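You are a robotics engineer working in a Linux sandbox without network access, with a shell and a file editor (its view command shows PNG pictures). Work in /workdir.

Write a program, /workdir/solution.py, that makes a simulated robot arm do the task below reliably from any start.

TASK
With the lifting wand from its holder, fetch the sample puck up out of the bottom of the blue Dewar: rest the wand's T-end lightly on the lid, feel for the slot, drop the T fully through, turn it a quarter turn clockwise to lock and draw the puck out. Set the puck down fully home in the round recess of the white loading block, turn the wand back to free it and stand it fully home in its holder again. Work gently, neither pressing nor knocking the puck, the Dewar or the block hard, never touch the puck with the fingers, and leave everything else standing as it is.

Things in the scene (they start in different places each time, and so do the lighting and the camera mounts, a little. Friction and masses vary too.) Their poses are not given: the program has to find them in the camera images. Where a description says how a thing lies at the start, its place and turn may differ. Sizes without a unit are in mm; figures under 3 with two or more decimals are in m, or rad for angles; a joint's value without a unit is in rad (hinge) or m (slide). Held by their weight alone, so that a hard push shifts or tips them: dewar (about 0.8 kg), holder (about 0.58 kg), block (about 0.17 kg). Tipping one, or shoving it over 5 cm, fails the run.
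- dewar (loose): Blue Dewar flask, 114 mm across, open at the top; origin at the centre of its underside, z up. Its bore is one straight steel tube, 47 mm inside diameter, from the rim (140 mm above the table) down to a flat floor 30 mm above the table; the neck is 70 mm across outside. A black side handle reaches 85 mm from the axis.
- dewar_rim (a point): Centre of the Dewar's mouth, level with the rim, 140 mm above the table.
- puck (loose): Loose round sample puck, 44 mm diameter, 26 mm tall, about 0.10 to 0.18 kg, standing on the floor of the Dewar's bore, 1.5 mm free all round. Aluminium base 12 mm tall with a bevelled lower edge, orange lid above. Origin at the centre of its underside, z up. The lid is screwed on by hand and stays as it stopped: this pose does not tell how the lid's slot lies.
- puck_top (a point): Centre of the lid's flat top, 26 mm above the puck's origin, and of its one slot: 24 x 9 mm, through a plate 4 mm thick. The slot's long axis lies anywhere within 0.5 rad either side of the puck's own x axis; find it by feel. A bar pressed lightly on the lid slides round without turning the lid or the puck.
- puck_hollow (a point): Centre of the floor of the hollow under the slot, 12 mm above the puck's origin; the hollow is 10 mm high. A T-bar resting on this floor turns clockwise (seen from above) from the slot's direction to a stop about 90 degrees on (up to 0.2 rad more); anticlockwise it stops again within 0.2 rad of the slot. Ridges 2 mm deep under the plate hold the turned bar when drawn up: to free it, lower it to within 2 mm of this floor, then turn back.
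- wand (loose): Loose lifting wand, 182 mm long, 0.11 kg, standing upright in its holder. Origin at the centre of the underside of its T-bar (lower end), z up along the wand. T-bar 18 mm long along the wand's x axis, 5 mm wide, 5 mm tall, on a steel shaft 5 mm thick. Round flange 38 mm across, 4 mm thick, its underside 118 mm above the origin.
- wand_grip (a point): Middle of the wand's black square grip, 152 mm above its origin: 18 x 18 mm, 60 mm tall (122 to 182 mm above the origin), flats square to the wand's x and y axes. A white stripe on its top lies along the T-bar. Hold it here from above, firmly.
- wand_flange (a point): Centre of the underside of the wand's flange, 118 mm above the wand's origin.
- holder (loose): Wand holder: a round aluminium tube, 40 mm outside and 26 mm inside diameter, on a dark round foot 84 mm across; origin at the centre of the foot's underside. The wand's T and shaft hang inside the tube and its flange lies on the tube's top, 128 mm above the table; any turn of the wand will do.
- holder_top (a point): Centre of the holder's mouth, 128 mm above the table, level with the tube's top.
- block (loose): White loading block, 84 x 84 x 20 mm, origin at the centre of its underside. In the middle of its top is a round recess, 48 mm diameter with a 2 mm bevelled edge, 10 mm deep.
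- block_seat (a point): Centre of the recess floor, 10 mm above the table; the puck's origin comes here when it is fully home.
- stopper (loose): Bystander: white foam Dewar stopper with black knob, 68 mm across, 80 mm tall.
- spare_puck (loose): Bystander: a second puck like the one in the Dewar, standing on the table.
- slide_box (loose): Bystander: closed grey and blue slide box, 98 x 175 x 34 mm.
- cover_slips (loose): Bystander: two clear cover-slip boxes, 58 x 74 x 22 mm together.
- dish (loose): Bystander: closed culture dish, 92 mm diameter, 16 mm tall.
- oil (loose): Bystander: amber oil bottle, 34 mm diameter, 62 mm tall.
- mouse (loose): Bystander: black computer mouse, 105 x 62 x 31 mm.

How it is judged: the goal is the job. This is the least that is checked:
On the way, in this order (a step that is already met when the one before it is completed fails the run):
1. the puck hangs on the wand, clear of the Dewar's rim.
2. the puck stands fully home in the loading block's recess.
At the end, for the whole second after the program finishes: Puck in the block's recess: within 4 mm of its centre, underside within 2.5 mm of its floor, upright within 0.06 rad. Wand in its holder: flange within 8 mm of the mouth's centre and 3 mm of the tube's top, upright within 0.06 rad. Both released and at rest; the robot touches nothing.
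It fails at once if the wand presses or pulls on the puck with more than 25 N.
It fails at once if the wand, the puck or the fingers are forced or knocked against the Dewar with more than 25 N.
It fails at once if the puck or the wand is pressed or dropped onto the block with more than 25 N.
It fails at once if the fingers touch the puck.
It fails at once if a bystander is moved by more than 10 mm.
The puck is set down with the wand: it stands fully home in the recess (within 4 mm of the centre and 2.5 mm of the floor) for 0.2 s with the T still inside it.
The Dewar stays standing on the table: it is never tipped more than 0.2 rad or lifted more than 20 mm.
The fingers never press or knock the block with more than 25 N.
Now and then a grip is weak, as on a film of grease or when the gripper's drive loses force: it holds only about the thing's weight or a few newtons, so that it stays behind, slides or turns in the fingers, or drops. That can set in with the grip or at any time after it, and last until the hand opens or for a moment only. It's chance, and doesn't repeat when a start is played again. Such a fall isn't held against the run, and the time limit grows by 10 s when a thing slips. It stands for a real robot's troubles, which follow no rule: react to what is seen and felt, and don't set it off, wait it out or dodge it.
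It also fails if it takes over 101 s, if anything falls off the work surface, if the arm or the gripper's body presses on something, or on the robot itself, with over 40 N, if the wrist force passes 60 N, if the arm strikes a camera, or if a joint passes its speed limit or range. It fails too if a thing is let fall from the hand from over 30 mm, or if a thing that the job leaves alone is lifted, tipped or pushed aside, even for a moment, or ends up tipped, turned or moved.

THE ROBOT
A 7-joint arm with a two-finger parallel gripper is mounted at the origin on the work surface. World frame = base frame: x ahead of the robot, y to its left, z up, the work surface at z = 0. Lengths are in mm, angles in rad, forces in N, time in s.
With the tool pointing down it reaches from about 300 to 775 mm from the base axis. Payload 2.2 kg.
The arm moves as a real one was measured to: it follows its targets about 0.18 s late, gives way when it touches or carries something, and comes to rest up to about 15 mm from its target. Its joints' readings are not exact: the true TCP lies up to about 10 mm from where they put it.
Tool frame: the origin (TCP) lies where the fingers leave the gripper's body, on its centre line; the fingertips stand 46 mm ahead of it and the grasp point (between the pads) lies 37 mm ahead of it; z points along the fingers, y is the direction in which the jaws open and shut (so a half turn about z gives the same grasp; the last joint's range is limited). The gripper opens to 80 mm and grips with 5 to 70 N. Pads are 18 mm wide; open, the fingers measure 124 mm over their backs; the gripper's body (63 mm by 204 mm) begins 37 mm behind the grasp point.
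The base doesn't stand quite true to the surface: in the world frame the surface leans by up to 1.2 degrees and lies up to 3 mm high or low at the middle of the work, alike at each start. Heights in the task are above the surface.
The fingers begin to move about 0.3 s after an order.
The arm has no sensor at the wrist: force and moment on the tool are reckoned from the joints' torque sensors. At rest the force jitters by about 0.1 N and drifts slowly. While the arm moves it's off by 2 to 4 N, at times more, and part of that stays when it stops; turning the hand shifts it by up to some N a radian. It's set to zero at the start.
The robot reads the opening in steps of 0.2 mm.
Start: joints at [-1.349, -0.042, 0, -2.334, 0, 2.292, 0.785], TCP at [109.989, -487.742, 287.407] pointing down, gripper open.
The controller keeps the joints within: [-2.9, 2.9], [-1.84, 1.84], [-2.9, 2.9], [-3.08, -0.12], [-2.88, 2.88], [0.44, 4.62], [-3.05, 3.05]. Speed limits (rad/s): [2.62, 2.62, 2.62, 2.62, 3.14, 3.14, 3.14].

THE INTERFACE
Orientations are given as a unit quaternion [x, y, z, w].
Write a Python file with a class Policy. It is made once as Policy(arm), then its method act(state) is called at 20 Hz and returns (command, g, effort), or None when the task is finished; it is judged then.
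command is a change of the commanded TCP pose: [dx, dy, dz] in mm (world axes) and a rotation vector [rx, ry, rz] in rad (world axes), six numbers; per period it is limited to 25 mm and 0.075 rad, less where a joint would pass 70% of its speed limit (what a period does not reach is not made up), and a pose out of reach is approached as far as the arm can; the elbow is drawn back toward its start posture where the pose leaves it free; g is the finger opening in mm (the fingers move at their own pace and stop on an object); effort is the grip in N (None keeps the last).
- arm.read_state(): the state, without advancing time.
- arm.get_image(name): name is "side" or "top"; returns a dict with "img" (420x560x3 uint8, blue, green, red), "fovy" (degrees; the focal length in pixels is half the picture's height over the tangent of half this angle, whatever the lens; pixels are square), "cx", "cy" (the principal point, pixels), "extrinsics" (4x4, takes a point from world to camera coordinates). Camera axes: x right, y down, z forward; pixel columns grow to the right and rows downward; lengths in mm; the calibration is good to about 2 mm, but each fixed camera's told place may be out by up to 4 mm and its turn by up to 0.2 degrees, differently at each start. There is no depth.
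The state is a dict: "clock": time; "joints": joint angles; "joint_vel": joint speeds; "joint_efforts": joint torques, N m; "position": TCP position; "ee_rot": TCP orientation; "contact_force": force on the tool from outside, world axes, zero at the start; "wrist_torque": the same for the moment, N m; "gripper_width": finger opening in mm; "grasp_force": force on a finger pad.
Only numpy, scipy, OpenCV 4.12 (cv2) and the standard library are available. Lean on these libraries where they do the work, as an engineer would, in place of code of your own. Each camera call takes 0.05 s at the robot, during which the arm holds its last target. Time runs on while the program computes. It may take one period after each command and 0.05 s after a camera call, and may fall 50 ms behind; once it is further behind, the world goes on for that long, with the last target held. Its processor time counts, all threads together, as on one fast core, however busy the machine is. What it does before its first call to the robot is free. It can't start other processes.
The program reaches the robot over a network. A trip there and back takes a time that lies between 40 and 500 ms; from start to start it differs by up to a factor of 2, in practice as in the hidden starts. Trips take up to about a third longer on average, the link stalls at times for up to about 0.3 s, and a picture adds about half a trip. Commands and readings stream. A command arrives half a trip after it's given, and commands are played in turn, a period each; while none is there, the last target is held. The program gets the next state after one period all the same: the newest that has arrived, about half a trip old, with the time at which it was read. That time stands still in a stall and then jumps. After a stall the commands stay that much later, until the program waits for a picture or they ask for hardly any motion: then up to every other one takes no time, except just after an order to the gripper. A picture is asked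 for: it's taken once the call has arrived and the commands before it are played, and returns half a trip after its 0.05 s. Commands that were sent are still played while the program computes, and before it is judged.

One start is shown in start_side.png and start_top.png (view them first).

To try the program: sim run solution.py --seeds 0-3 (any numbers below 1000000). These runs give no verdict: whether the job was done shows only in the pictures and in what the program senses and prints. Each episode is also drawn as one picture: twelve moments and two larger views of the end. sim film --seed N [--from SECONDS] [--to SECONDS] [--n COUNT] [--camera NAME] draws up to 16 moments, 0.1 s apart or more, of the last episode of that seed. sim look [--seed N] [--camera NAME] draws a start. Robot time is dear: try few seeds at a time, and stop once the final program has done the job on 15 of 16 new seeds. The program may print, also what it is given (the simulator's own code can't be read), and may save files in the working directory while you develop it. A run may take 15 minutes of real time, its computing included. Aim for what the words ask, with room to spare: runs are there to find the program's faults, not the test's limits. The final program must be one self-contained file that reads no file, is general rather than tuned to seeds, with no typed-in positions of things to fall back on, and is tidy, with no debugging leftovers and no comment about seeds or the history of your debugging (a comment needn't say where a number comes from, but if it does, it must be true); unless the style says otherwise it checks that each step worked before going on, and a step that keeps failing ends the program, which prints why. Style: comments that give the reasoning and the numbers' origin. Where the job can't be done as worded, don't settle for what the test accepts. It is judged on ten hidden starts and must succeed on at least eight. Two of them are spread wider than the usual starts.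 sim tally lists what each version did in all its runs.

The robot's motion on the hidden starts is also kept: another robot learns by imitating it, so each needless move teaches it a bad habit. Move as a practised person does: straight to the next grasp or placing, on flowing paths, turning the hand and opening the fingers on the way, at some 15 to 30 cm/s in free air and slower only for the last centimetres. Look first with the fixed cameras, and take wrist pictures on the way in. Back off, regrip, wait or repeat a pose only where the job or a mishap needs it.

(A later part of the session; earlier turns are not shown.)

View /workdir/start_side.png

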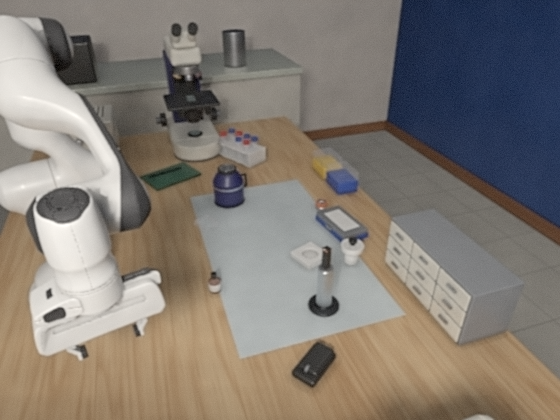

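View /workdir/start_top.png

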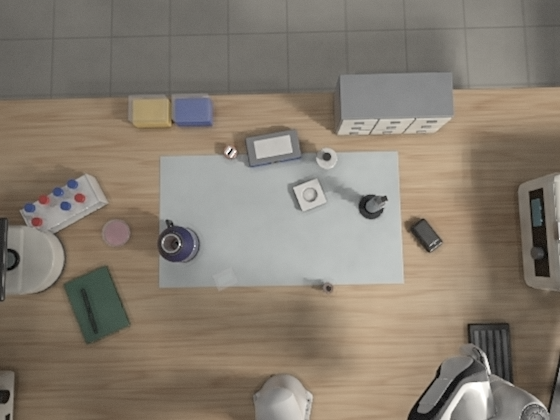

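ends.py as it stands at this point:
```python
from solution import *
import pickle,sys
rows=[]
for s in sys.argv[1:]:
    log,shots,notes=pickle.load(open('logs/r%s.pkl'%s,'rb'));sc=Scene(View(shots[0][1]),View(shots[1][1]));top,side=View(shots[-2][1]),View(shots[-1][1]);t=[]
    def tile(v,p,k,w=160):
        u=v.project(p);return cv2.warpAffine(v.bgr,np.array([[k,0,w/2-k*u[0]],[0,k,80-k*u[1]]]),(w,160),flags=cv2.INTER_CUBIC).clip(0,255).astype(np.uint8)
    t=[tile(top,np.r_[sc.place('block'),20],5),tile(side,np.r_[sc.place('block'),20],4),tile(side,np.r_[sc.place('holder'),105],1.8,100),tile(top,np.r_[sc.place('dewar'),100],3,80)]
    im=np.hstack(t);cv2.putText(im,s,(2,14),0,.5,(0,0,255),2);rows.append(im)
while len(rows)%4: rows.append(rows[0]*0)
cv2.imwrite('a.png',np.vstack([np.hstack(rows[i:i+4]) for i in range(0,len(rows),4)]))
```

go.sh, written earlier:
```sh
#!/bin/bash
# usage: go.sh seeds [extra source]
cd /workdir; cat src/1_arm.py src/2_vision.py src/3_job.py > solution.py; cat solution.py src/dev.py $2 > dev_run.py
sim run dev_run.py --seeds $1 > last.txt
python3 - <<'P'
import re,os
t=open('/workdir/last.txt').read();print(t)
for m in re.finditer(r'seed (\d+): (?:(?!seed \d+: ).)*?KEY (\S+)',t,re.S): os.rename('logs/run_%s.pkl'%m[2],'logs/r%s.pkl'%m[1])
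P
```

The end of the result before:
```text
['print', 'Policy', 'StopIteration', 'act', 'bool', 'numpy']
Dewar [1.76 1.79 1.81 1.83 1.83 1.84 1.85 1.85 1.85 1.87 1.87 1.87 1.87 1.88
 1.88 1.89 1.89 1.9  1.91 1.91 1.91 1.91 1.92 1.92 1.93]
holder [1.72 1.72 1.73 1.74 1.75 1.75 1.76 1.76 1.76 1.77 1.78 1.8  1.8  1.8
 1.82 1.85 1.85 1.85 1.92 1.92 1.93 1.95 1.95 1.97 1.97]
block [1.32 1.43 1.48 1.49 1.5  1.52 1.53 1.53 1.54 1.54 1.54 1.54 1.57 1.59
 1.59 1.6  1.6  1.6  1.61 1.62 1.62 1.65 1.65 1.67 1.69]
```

```bash
cd /workdir; ./go.sh 100-103 | grep -v -E "KEY|drawn|printed|feel_"; python3 ends.py 100 101 102 103; md5sum solution.py
```

View /workdir/a.png

```text
seed 100: ran (30.02 s, 0.38 s of it while the program computed)
  peaks (forces smoothed over 0.04 s; joint_speed as a share of its limit): {'wrist_N': 4.47, 'joint_speed': 0.49}
      5.5 close True         err [ 0.2 -0.4] z 9.8 w 17.6 gf 50 q7 1.36
     10.3 lower              err [0.9 0.2] z 55.6 w 17.6 gf 50 q7 -1.69
     12.0 lower              err [ 1.5 -0. ] z 41.8 w 17.6 gf 50 q7 -1.06
     13.7 twist              err [ 0.5 -1. ] z 41.7 w 17.6 gf 50 q7 0.80
     19.2 lower              err [0.7 0.2] z 22.2 w 17.6 gf 50 q7 1.67
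     20.8 twist              err [0.9 0.7] z 22.2 w 17.6 gf 50 q7 0.07
          puck height 18.650398948025302
          puck height 18.564921498275794
     22.3 free_wand          err [0.6 0.4] z 55.2 w 17.6 gf 50 q7 0.02
     26.9 lower              err [0.8 0.2] z 10.0 w 17.6 gf 50 q7 1.30
     27.4 open               err [1.5 0.2] z 10.0 w 22.4 gf 0 q7 1.30
    scene [ 468. -227.] [526. -37.] [588. 170.] 0.98 -0.26 [-0.  0.] [-2.7 -0.4  0.5] [ -0.4   0.  189.7] jolt -8.1 6.2
seed 101: ran (30.72 s, 0.38 s of it while the program computed)
  peaks (forces smoothed over 0.04 s; joint_speed as a share of its limit): {'wrist_N': 4.24, 'joint_speed': 0.46}
      6.8 close True         err [0.7 0.3] z 10.4 w 17.6 gf 50 q7 0.17
     11.6 lower              err [0.4 0.2] z 55.7 w 17.6 gf 50 q7 -1.72
     13.3 lower              err [1.3 0.7] z 41.8 w 17.6 gf 50 q7 -1.11
     15.1 twist              err [-1.  -1.3] z 41.8 w 17.6 gf 50 q7 0.77
     19.8 lower              err [1.2 0. ] z 22.1 w 17.6 gf 50 q7 1.18
     21.4 twist              err [0.7 0.5] z 22.1 w 17.6 gf 50 q7 -0.39
          puck height 21.406973036571703
          puck height 21.890725744700806
     22.9 free_wand          err [-0.   0.1] z 54.9 w 17.6 gf 50 q7 -0.44
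     27.5 lower              err [1.3 0.1] z 10.1 w 17.6 gf 50 q7 0.13
     28.0 open               err [ 0.3 -0.4] z 9.8 w 22.4 gf 0 q7 0.13
    scene [ 510. -188.] [554. 330.] [612. -18.] -0.33 -0.16 [-0.  0.] [ 0.5  0.2 -0.4] [ -0.6   0.  190.2] jolt -6.0 9.5
seed 102: ran (28.41 s, 0.38 s of it while the program computed)
  peaks (forces smoothed over 0.04 s; joint_speed as a share of its limit): {'wrist_N': 5.96, 'joint_speed': 0.45}
      5.7 close True         err [0.3 0.1] z 9.8 w 17.6 gf 50 q7 -0.63
      9.8 lower              err [ 1.2 -0.1] z 55.5 w 17.6 gf 50 q7 -0.93
     11.7 lower              err [0.6 1.1] z 41.8 w 17.6 gf 50 q7 -0.25
     13.4 twist              err [ 0.1 -1. ] z 41.8 w 17.6 gf 50 q7 1.56
     18.3 lower              err [1.6 0.1] z 22.0 w 17.6 gf 50 q7 1.30
     19.8 twist              err [0.5 0.6] z 21.9 w 17.6 gf 50 q7 -0.26
          puck height 15.473515180006887
          puck height 15.832067415241161
     21.3 free_wand          err [ 0.3 -0.6] z 55.8 w 17.6 gf 50 q7 -0.32
     25.3 lower              err [0.9 0.7] z 10.1 w 17.6 gf 50 q7 -0.69
     25.8 open               err [ 0.1 -0.3] z 9.8 w 25.4 gf 0 q7 -0.69
    scene [628. 161.] [ 678. -186.] [556. -58.] -0.36 -0.26 [-0.  0.] [1.7 1.8 1.1] [ -0.2   0.  189.5] jolt -5.4 5.7
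seed 103: ran (28.89 s, 0.4 s of it while the program computed)
  peaks (forces smoothed over 0.04 s; joint_speed as a share of its limit): {'wrist_N': 5.27, 'joint_speed': 0.46}
      5.7 close True         err [0.8 0.5] z 11.0 w 17.6 gf 50 q7 -0.33
      9.6 lower              err [0.2 0.1] z 55.6 w 17.6 gf 50 q7 -1.82
     11.4 lower              err [ 0.8 -0.9] z 41.8 w 17.6 gf 50 q7 -1.19
     13.1 twist              err [-0.2 -0.4] z 41.8 w 17.6 gf 50 q7 0.69
     18.6 lower              err [1.4 0.5] z 22.2 w 17.6 gf 50 q7 1.63
     20.4 twist              err [0.4 1.4] z 22.1 w 17.6 gf 50 q7 -0.01
          puck height None
     21.9 free_wand          err [ 1.2 -0.5] z 53.0 w 17.6 gf 50 q7 -0.05
     25.7 lower              err [ 1.2 -0. ] z 10.2 w 17.6 gf 50 q7 -0.34
     26.2 open               err [0.7 0.1] z 9.8 w 22.4 gf 0 q7 -0.34
    scene [ 499. -278.] [461.  27.] [482. 159.] -0.39 -0.21 [-0. -0.] [ 3.8 -0.1 -1.2] [ -0.8   0.  190.8] jolt -7.2 10.3
4 run

1d93b5eb18d4ee0cde38963e6822176d  solution.py
```

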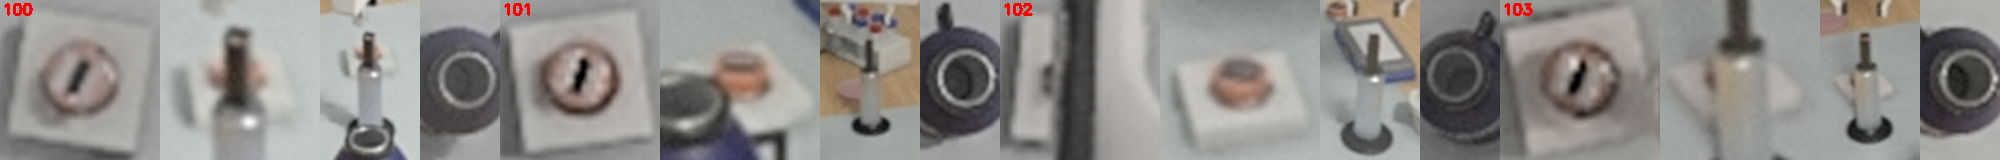

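```bash
cd /workdir; ./go.sh 104-107 | grep -v -E "KEY|drawn|printed|feel_"; python3 ends.py 104 105 106 107
```

View /workdir/a.png

```text
seed 104: ran (31.05 s, 0.44 s of it while the program computed)
  peaks (forces smoothed over 0.04 s; joint_speed as a share of its limit): {'wrist_N': 4.67, 'joint_speed': 0.45}
      5.8 close True         err [-1.4  0.4] z 10.6 w 17.6 gf 50 q7 -1.40
      9.9 lower              err [ 1.4 -0. ] z 56.0 w 17.6 gf 50 q7 -0.77
     11.9 lower              err [1.7 0.7] z 42.2 w 17.6 gf 50 q7 -0.05
     13.7 twist              err [-0.1 -0.7] z 42.2 w 17.6 gf 50 q7 1.75
     19.1 lower              err [1.7 1. ] z 21.8 w 17.6 gf 50 q7 2.58
     20.6 twist              err [0.3 0.3] z 21.8 w 17.6 gf 50 q7 1.00
          puck height 24.75165511783435
          puck height 24.902767961161707
     22.4 free_wand          err [1.3 0.3] z 54.2 w 17.6 gf 50 q7 0.94
     27.8 lower              err [0.9 0.7] z 10.1 w 17.6 gf 50 q7 -1.50
     28.4 open               err [0.5 0.9] z 9.5 w 25.4 gf 0 q7 -1.50
    scene [709. -34.] [ 500. -268.] [477. 335.] 0.16 -0.73 [0. 0.] [ 0.9 -1.6 -0.1] [ -0.7   0.  190.6] jolt -5.5 9.6
seed 105: ran (31.71 s, 0.39 s of it while the program computed)
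  peaks (forces smoothed over 0.04 s; joint_speed as a share of its limit): {'wrist_N': 4.6, 'joint_speed': 0.44}
      5.8 close True         err [ 0.1 -0.3] z 10.3 w 17.9 gf 50 q7 -0.67
      9.4 lower              err [1.1 0.5] z 55.9 w 17.9 gf 50 q7 -1.04
     11.5 lower              err [0.9 0.4] z 42.0 w 17.9 gf 50 q7 -0.30
     13.5 twist              err [ 0.  -0.3] z 42.0 w 17.9 gf 50 q7 1.52
     20.0 lower              err [ 2.4 -0.9] z 21.9 w 17.9 gf 50 q7 0.49
     21.7 twist              err [0.5 0.2] z 21.8 w 17.9 gf 50 q7 -1.05
          puck height 15.83897156596809
          puck height 15.850472522746026
     23.6 free_wand          err [-0.9 -0.5] z 54.4 w 17.9 gf 50 q7 -1.10
     28.6 lower              err [1.7 0.6] z 10.3 w 17.9 gf 50 q7 -0.68
     29.1 open               err [ 1.1 -0.3] z 10.5 w 24.7 gf 0 q7 -0.68
    scene [628. 270.] [476. 106.] [ 453. -365.] 0.13 0.00 [0. 0.] [ 3.4  3.3 -0.6] [  0.3  -0.  190. ] jolt -5.8 7.7
seed 106: ran (30.0 s, 0.4 s of it while the program computed)
  peaks (forces smoothed over 0.04 s; joint_speed as a share of its limit): {'wrist_N': 4.44, 'joint_speed': 0.46}
      5.8 close True         err [ 0.2 -0.1] z 9.6 w 18.3 gf 49 q7 -0.10
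      9.9 lower              err [-0.2 -0. ] z 55.6 w 18.3 gf 49 q7 -1.76
     11.2 lower              err [ 0.8 -0.5] z 41.8 w 18.3 gf 49 q7 -1.34
     13.1 twist              err [ 0.3 -0.6] z 41.8 w 18.3 gf 49 q7 0.50
     19.3 lower              err [ 1.3 -0.4] z 22.0 w 18.3 gf 49 q7 1.68
     20.9 twist              err [0.1 1.3] z 22.0 w 18.3 gf 49 q7 0.08
          puck height 15.91745465201998
          puck height 15.93911777856374
     22.6 free_wand          err [ 0.9 -0.4] z 55.2 w 18.3 gf 49 q7 0.02
     26.9 lower              err [0.9 0.3] z 10.0 w 18.3 gf 49 q7 -0.18
     27.4 open               err [0.6 0.3] z 9.7 w 25.9 gf 0 q7 -0.19
    scene [ 558. -363.] [579. -36.] [508. 239.] -0.68 -0.31 [0. 0.] [-1.4 -0.1 -0.5] [ -0.    0.  189.5] jolt -5.7 16.1
seed 107: ran (29.65 s, 0.38 s of it while the program computed)
  peaks (forces smoothed over 0.04 s; joint_speed as a share of its limit): {'wrist_N': 4.12, 'joint_speed': 0.46}
      6.3 close True         err [0.7 0.2] z 10.0 w 17.6 gf 50 q7 -1.32
     10.8 lower              err [1.  0.8] z 55.7 w 17.6 gf 50 q7 -1.87
     12.6 lower              err [ 1.  -1.2] z 41.9 w 17.6 gf 50 q7 -1.21
     14.3 twist              err [-0.8 -0. ] z 41.9 w 17.6 gf 50 q7 0.63
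     19.4 lower              err [2.  0.3] z 22.0 w 17.6 gf 50 q7 1.32
     21.0 twist              err [0.2 0.5] z 21.9 w 17.6 gf 50 q7 -0.29
          puck height 21.673106657699627
          puck height 21.547168439261508
     22.4 free_wand          err [ 0.9 -0.3] z 55.4 w 17.6 gf 50 q7 -0.35
     26.6 lower              err [0.9 0.7] z 10.1 w 17.6 gf 50 q7 -1.36
     27.1 open               err [-0.   0.1] z 10.4 w 25.4 gf 0 q7 -1.36
    scene [ 590. -211.] [516. 216.] [501. 101.] 0.99 0.00 [-0.  0.] [-1.7  0.6 -0.5] [  0.5  -0.  189.9] jolt -5.7 12.5
4 run
```

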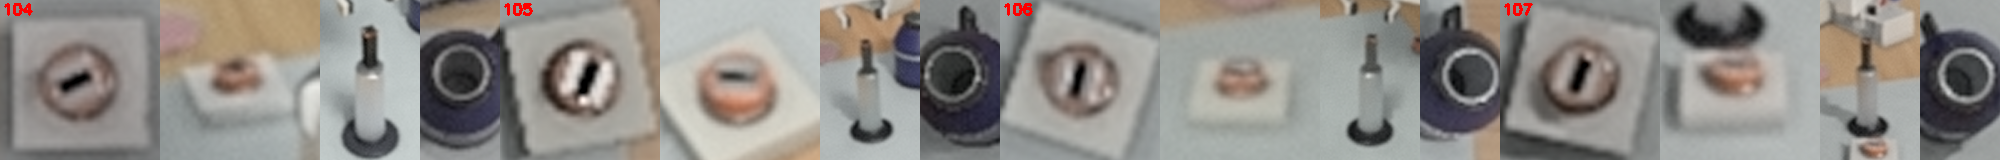

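```bash
cd /workdir; ./go.sh 108-111 | grep -v -E "KEY|drawn|printed|feel_"; python3 ends.py 108 109 110 111; python3 - <<'P'
import pickle,numpy as np
for s in range(100,112):
    log,shots,notes=pickle.load(open('logs/r%s.pkl'%s,'rb'))
    for i,l in enumerate(log):
        if l['jolt']>7.5: print(s,'t %.2f jolt %.1f z %.1f'%(l['st']['clock'],l['jolt'],l['tip'][2]),'v %.0f'%((log[i-4]['tip'][2]-log[i-1]['tip'][2])/(log[i-1]['st']['clock']-log[i-4]['st']['clock']+1e-9)),[n[1] for n in notes if n[0]<=l['st']['clock']][-1], np.round([x['jolt'] for x in log[i-1:i+2]],1))
P
```

View /workdir/a.png

```text
seed 108: ran (29.52 s, 0.42 s of it while the program computed)
  peaks (forces smoothed over 0.04 s; joint_speed as a share of its limit): {'wrist_N': 4.31, 'joint_speed': 0.45}
      6.0 close True         err [ 0.9 -0.1] z 10.4 w 17.6 gf 50 q7 -0.86
     10.5 lower              err [0.9 1. ] z 55.9 w 17.6 gf 50 q7 -1.27
     12.9 lower              err [ 0.5 -0.2] z 41.9 w 17.6 gf 50 q7 -0.32
     14.6 twist              err [-0.6 -0.2] z 41.9 w 17.6 gf 50 q7 1.52
     19.0 lower              err [ 0.9 -0. ] z 22.0 w 17.6 gf 50 q7 1.87
     20.5 twist              err [0.9 0.5] z 22.0 w 17.6 gf 50 q7 0.29
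          puck height 26.168243123031225
          puck height 26.563356391126135
     22.0 free_wand          err [ 0.5 -0.3] z 55.2 w 17.6 gf 50 q7 0.23
     26.5 lower              err [1.2 0.8] z 10.1 w 17.6 gf 50 q7 -0.88
     27.0 open               err [1.1 0.3] z 10.4 w 23.1 gf 0 q7 -0.88
    scene [ 577. -225.] [462. 189.] [538. -84.] 0.49 -0.63 [0. 0.] [-0.9  0.2  0.9] [  0.6  -0.  190.3] jolt -6.6 4.4
seed 109: ran (29.48 s, 0.42 s of it while the program computed)
  peaks (forces smoothed over 0.04 s; joint_speed as a share of its limit): {'wrist_N': 5.04, 'joint_speed': 0.51}
      5.7 close True         err [-0.8 -0.1] z 10.5 w 17.6 gf 50 q7 -0.93
      9.4 lower              err [ 1.1 -0.4] z 55.7 w 17.6 gf 50 q7 -0.85
     11.3 lower              err [-0.2  0.2] z 41.9 w 17.6 gf 50 q7 -0.15
     13.2 twist              err [ 0.4 -0.1] z 41.9 w 17.6 gf 50 q7 1.70
     18.7 lower              err [1.5 0.6] z 22.2 w 17.6 gf 50 q7 2.47
     20.4 twist              err [1.1 0.2] z 22.1 w 17.6 gf 50 q7 0.90
          puck height 28.314418172072013
          puck height 28.46547375328556
     22.1 free_wand          err [ 0.8 -0.3] z 54.5 w 17.6 gf 50 q7 0.85
     26.4 lower              err [ 0.8 -0.1] z 10.0 w 17.6 gf 50 q7 -0.93
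     26.9 open               err [1.8 0.2] z 9.9 w 24.7 gf 0 q7 -0.93
    scene [ 594. -111.] [448.  42.] [614. 305.] 0.23 -0.84 [0. 0.] [-3.1 -0.9  0.2] [ -0.1  -0.  190.5] jolt -6.6 12.1
seed 110: ran (33.22 s, 0.41 s of it while the program computed)
  peaks (forces smoothed over 0.04 s; joint_speed as a share of its limit): {'wrist_N': 5.47, 'joint_speed': 0.51}
      6.1 close True         err [0.1 0.1] z 9.9 w 17.6 gf 50 q7 -1.13
      6.2 WEAK               err [ 0. -0.] z 10.0 w 17.9 gf 21 q7 -1.13
      6.5 lower              err [0.5 0.3] z 11.2 w 17.9 gf 9 q7 -1.13
      7.0 open               err [-0.1 -0.3] z 8.7 w 21.8 gf 0 q7 -1.14
      7.8 lower              err [1.3 0.2] z 0.6 w 22.7 gf 0 q7 -1.16
      8.4 close True         err [1.4 0.2] z 0.5 w 17.6 gf 50 q7 -1.16
     13.8 lower              err [0.8 0.1] z 41.9 w 17.6 gf 50 q7 -1.38
     15.7 twist              err [-0.2 -1.1] z 41.9 w 17.6 gf 50 q7 0.44
     22.0 lower              err [0.7 0.1] z 22.1 w 17.6 gf 50 q7 1.77
     23.6 twist              err [1.  1.4] z 22.1 w 17.6 gf 50 q7 0.18
          puck height 24.2118126674376
          puck height 24.524101969007017
     25.2 free_wand          err [ 0.7 -0.2] z 54.9 w 17.6 gf 50 q7 0.12
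     29.6 lower              err [-0.1  0.4] z 10.1 w 17.6 gf 50 q7 -1.19
     30.4 open               err [0.4 0.1] z 10.2 w 23.8 gf 0 q7 -1.19
    scene [ 545. -354.] [621. 111.] [511. 306.] 0.58 -0.73 [0. 0.] [ 0.2 -3.7  0.6] [ -0.    0.  180.4] jolt -8.0 11.7
seed 111: ran (33.16 s, 0.4 s of it while the program computed)
  peaks (forces smoothed over 0.04 s; joint_speed as a share of its limit): {'wrist_N': 5.32, 'joint_speed': 0.45}
      5.6 close True         err [ 0.8 -0.2] z 9.8 w 18.8 gf 48 q7 0.07
      6.3 WEAK               err [ 1.2 -0.4] z 105.6 w 17.6 gf 44 q7 0.03
     10.0 lower              err [0.3 0.1] z 55.6 w 17.9 gf 23 q7 -1.96
     12.8 lower              err [0.4 0.2] z 39.8 w 17.9 gf 23 q7 -0.63
     14.5 twist              err [ 0.4 -0.5] z 39.2 w 17.9 gf 23 q7 1.21
     15.0 open               err [0.7 0.4] z 38.6 w 21.8 gf 0 q7 1.28
     15.7 lower              err [ 0.8 -0.1] z 32.4 w 22.7 gf 0 q7 1.27
     16.3 close True         err [ 1.3 -1.5] z 32.3 w 17.6 gf 50 q7 1.28
     22.7 lower              err [ 0.6 -0.1] z 22.2 w 17.6 gf 50 q7 2.54
     24.2 twist              err [ 0.7 -0.3] z 22.4 w 17.6 gf 50 q7 0.97
          puck height 28.406012801803403
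          puck height 28.373330529404242
     25.6 free_wand          err [0.2 0.2] z 55.3 w 17.6 gf 50 q7 0.89
     30.0 lower              err [1.1 0.3] z 10.1 w 17.6 gf 50 q7 -0.01
     30.6 open               err [0.6 0.4] z 10.0 w 23.8 gf 0 q7 -0.01
    scene [ 472. -399.] [585. -17.] [623. 279.] 0.76 1.31 [0.5   1.625] [-2.5  0.1  0.2] [ -0.5   0.  180.4] jolt -9.3 9.3
4 run

101 t 13.16 jolt 9.5 z 41.8 v 21 >lower [-0.3  9.5  2.9]
103 t 11.23 jolt 10.3 z 41.7 v 21 >lower [-0.2 10.3  3.7]
104 t 27.65 jolt 9.6 z 10.1 v 15 >lower [0.1 9.6 3.7]
105 t 19.84 jolt 7.7 z 21.8 v 18 >lower [1.3 7.7 4.6]
106 t 26.72 jolt 16.1 z 10.0 v 15 >lower [-0.  16.1  2.4]
107 t 19.31 jolt 11.2 z 21.9 v 5 >lower [ 1.6 11.2  5. ]
107 t 26.47 jolt 12.5 z 10.1 v 15 >lower [ 0.5 12.5  4.2]
109 t 18.58 jolt 12.1 z 22.0 v 16 >lower [ 1.3 12.1  4.5]
110 t 13.66 jolt 11.7 z 41.8 v 28 >lower [ 0.  11.7  4.3]
111 t 29.87 jolt 9.3 z 10.2 v 17 >lower [0.3 9.3 0.9]
```

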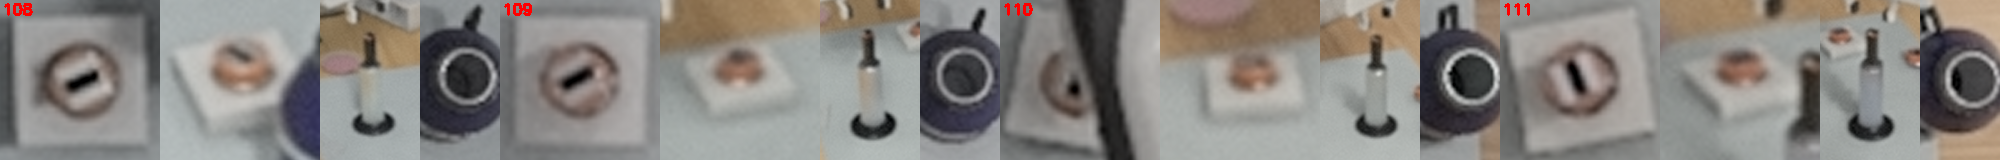

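```bash
cd /workdir; md5sum solution.py; sim run solution.py --seeds 112-115
```

```text
1d93b5eb18d4ee0cde38963e6822176d  solution.py
seed 112: ran (36.66 s, 0.39 s of it while the program computed)
  peaks (forces smoothed over 0.04 s; joint_speed as a share of its limit): {'wrist_N': 5.07, 'joint_speed': 0.46}
seed 113: ran (29.55 s, 0.41 s of it while the program computed)
  peaks (forces smoothed over 0.04 s; joint_speed as a share of its limit): {'wrist_N': 6.46, 'joint_speed': 0.47}
seed 114: ran (29.49 s, 0.35 s of it while the program computed)
  peaks (forces smoothed over 0.04 s; joint_speed as a share of its limit): {'wrist_N': 4.91, 'joint_speed': 0.46}
seed 115: ran (28.56 s, 0.38 s of it while the program computed)
  peaks (forces smoothed over 0.04 s; joint_speed as a share of its limit): {'wrist_N': 7.53, 'joint_speed': 0.45}
seed 112 drawn, picture: /workdir/pics/film_88_112.png
seed 113 drawn, picture: /workdir/pics/film_88_113.png
seed 114 drawn, picture: /workdir/pics/film_88_114.png
seed 115 drawn, picture: /workdir/pics/film_88_115.png
4 run
```

View /workdir/pics/film_88_112.png

View /workdir/pics/film_88_113.png

View /workdir/pics/film_88_114.png

View /workdir/pics/film_88_115.png

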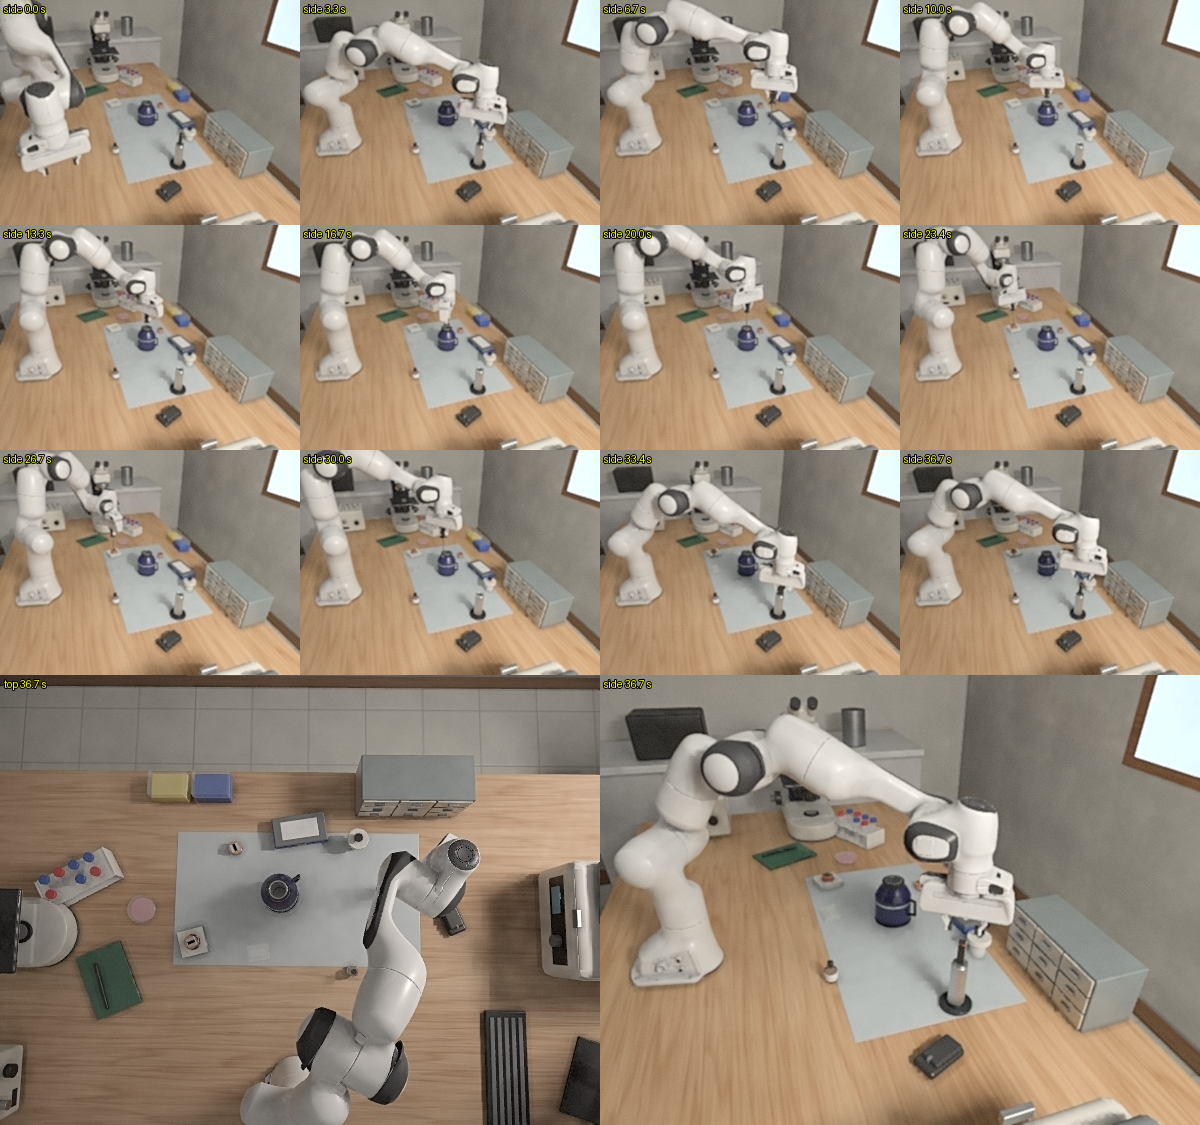

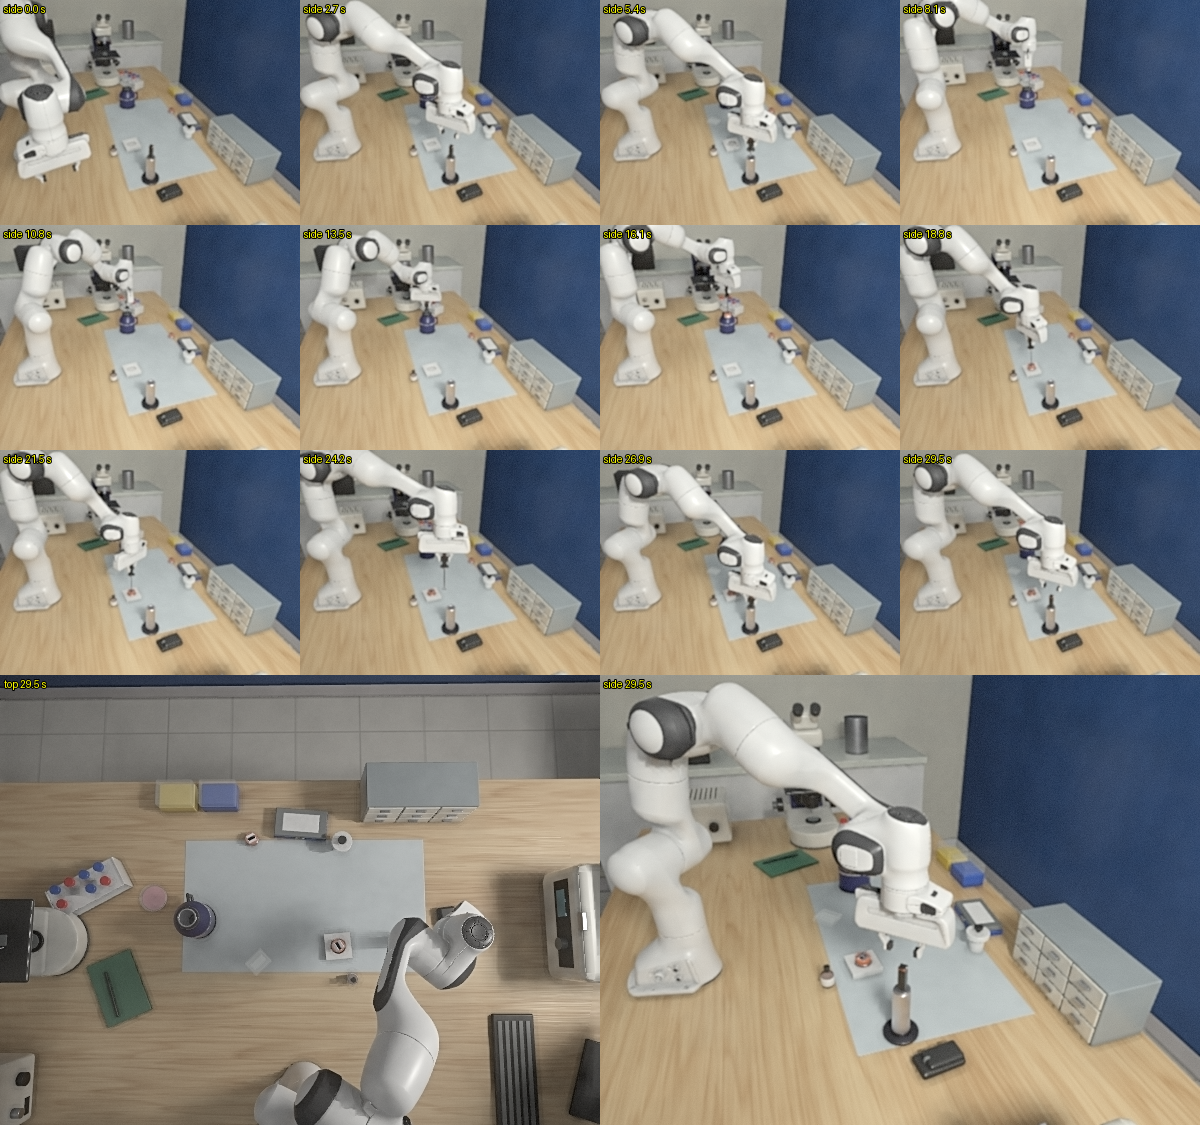

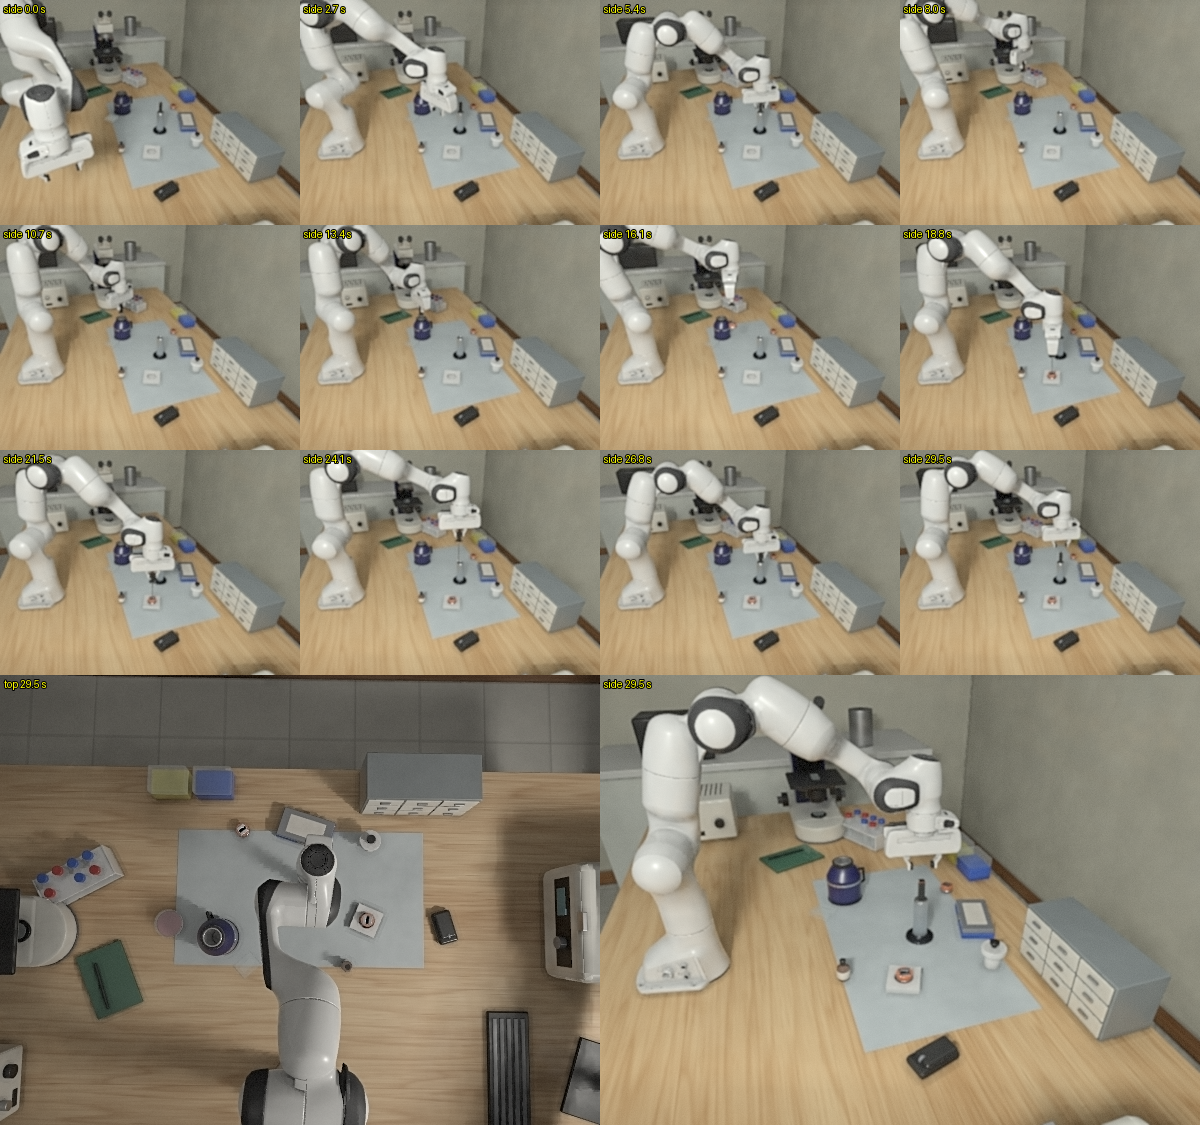

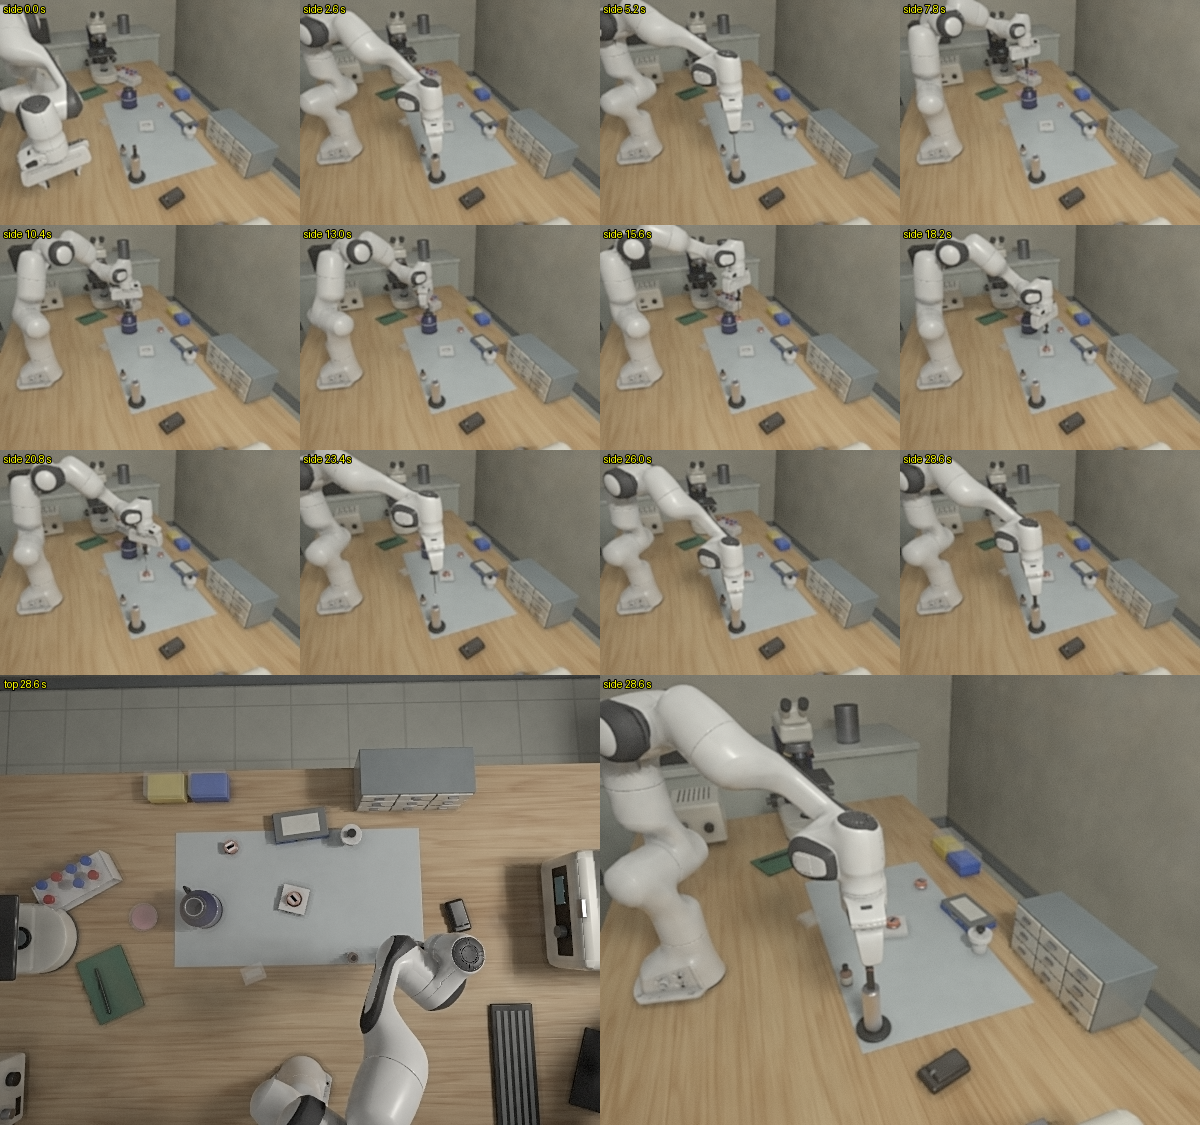

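```bash
cd /workdir; sim tally | tail -40; md5sum solution.py; wc -l solution.py; grep -n -i -E "seed|debug|open\(|print|pickle" solution.py
```

```text
versions 1-15: 62 runs
version 16, dev_run.py: 1 runs, on seeds 23; peak wrist force 11 N, highest fall 3 mm, largest shift of a thing to be left alone 0 mm
version 17, dev_run.py: 1 runs, on seeds 24; peak wrist force 12 N, highest fall 3 mm, largest shift of a thing to be left alone 0 mm
version 18, dev_run.py: 1 runs, on seeds 25; peak wrist force 5 N, highest fall 3 mm, largest shift of a thing to be left alone 0 mm
version 19, dev_run.py: 1 runs, on seeds 24; peak wrist force 12 N, highest fall 3 mm, largest shift of a thing to be left alone 0 mm
version 20, dev_run.py: 1 runs, on seeds 26; peak wrist force 7 N, highest fall 3 mm, largest shift of a thing to be left alone 0 mm
version 21, dev_run.py: 1 runs, on seeds 24; peak wrist force 6 N, highest fall 3 mm, largest shift of a thing to be left alone 0 mm
version 22, dev_run.py: 1 runs, on seeds 26; peak wrist force 7 N, highest fall 3 mm, largest shift of a thing to be left alone 0 mm
version 23, dev_run.py: 1 runs, on seeds 27; peak wrist force 7 N, highest fall 3 mm, largest shift of a thing to be left alone 0 mm
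version 24, dev_run.py: 1 runs, on seeds 24; peak wrist force 10 N, highest fall 3 mm, largest shift of a thing to be left alone 0 mm
version 25, dev_run.py: 1 runs, on seeds 26; peak wrist force 8 N, highest fall 3 mm, largest shift of a thing to be left alone 0 mm
version 26, dev_run.py: 12 runs, on seeds 100-111; peak wrist force 6 N, highest fall 3 mm, largest shift of a thing to be left alone 0 mm
version 27, solution.py as it stands: 4 runs, on seeds 112-115; peak wrist force 8 N, highest fall 3 mm, largest shift of a thing to be left alone 0 mm
1d93b5eb18d4ee0cde38963e6822176d  solution.py
1095 solution.py
631:            print(f"Stopped at {state['clock']:.1f} s: {why}.")
844:    def open(self, width):
859:                yield from self.open(SQUARE_WIDTH + 5)
912:            yield from self.open(32.0)
1034:        yield from self.open(50.0)
1046:            yield from self.open(80.0)
1068:            yield from self.open(50.0)
```

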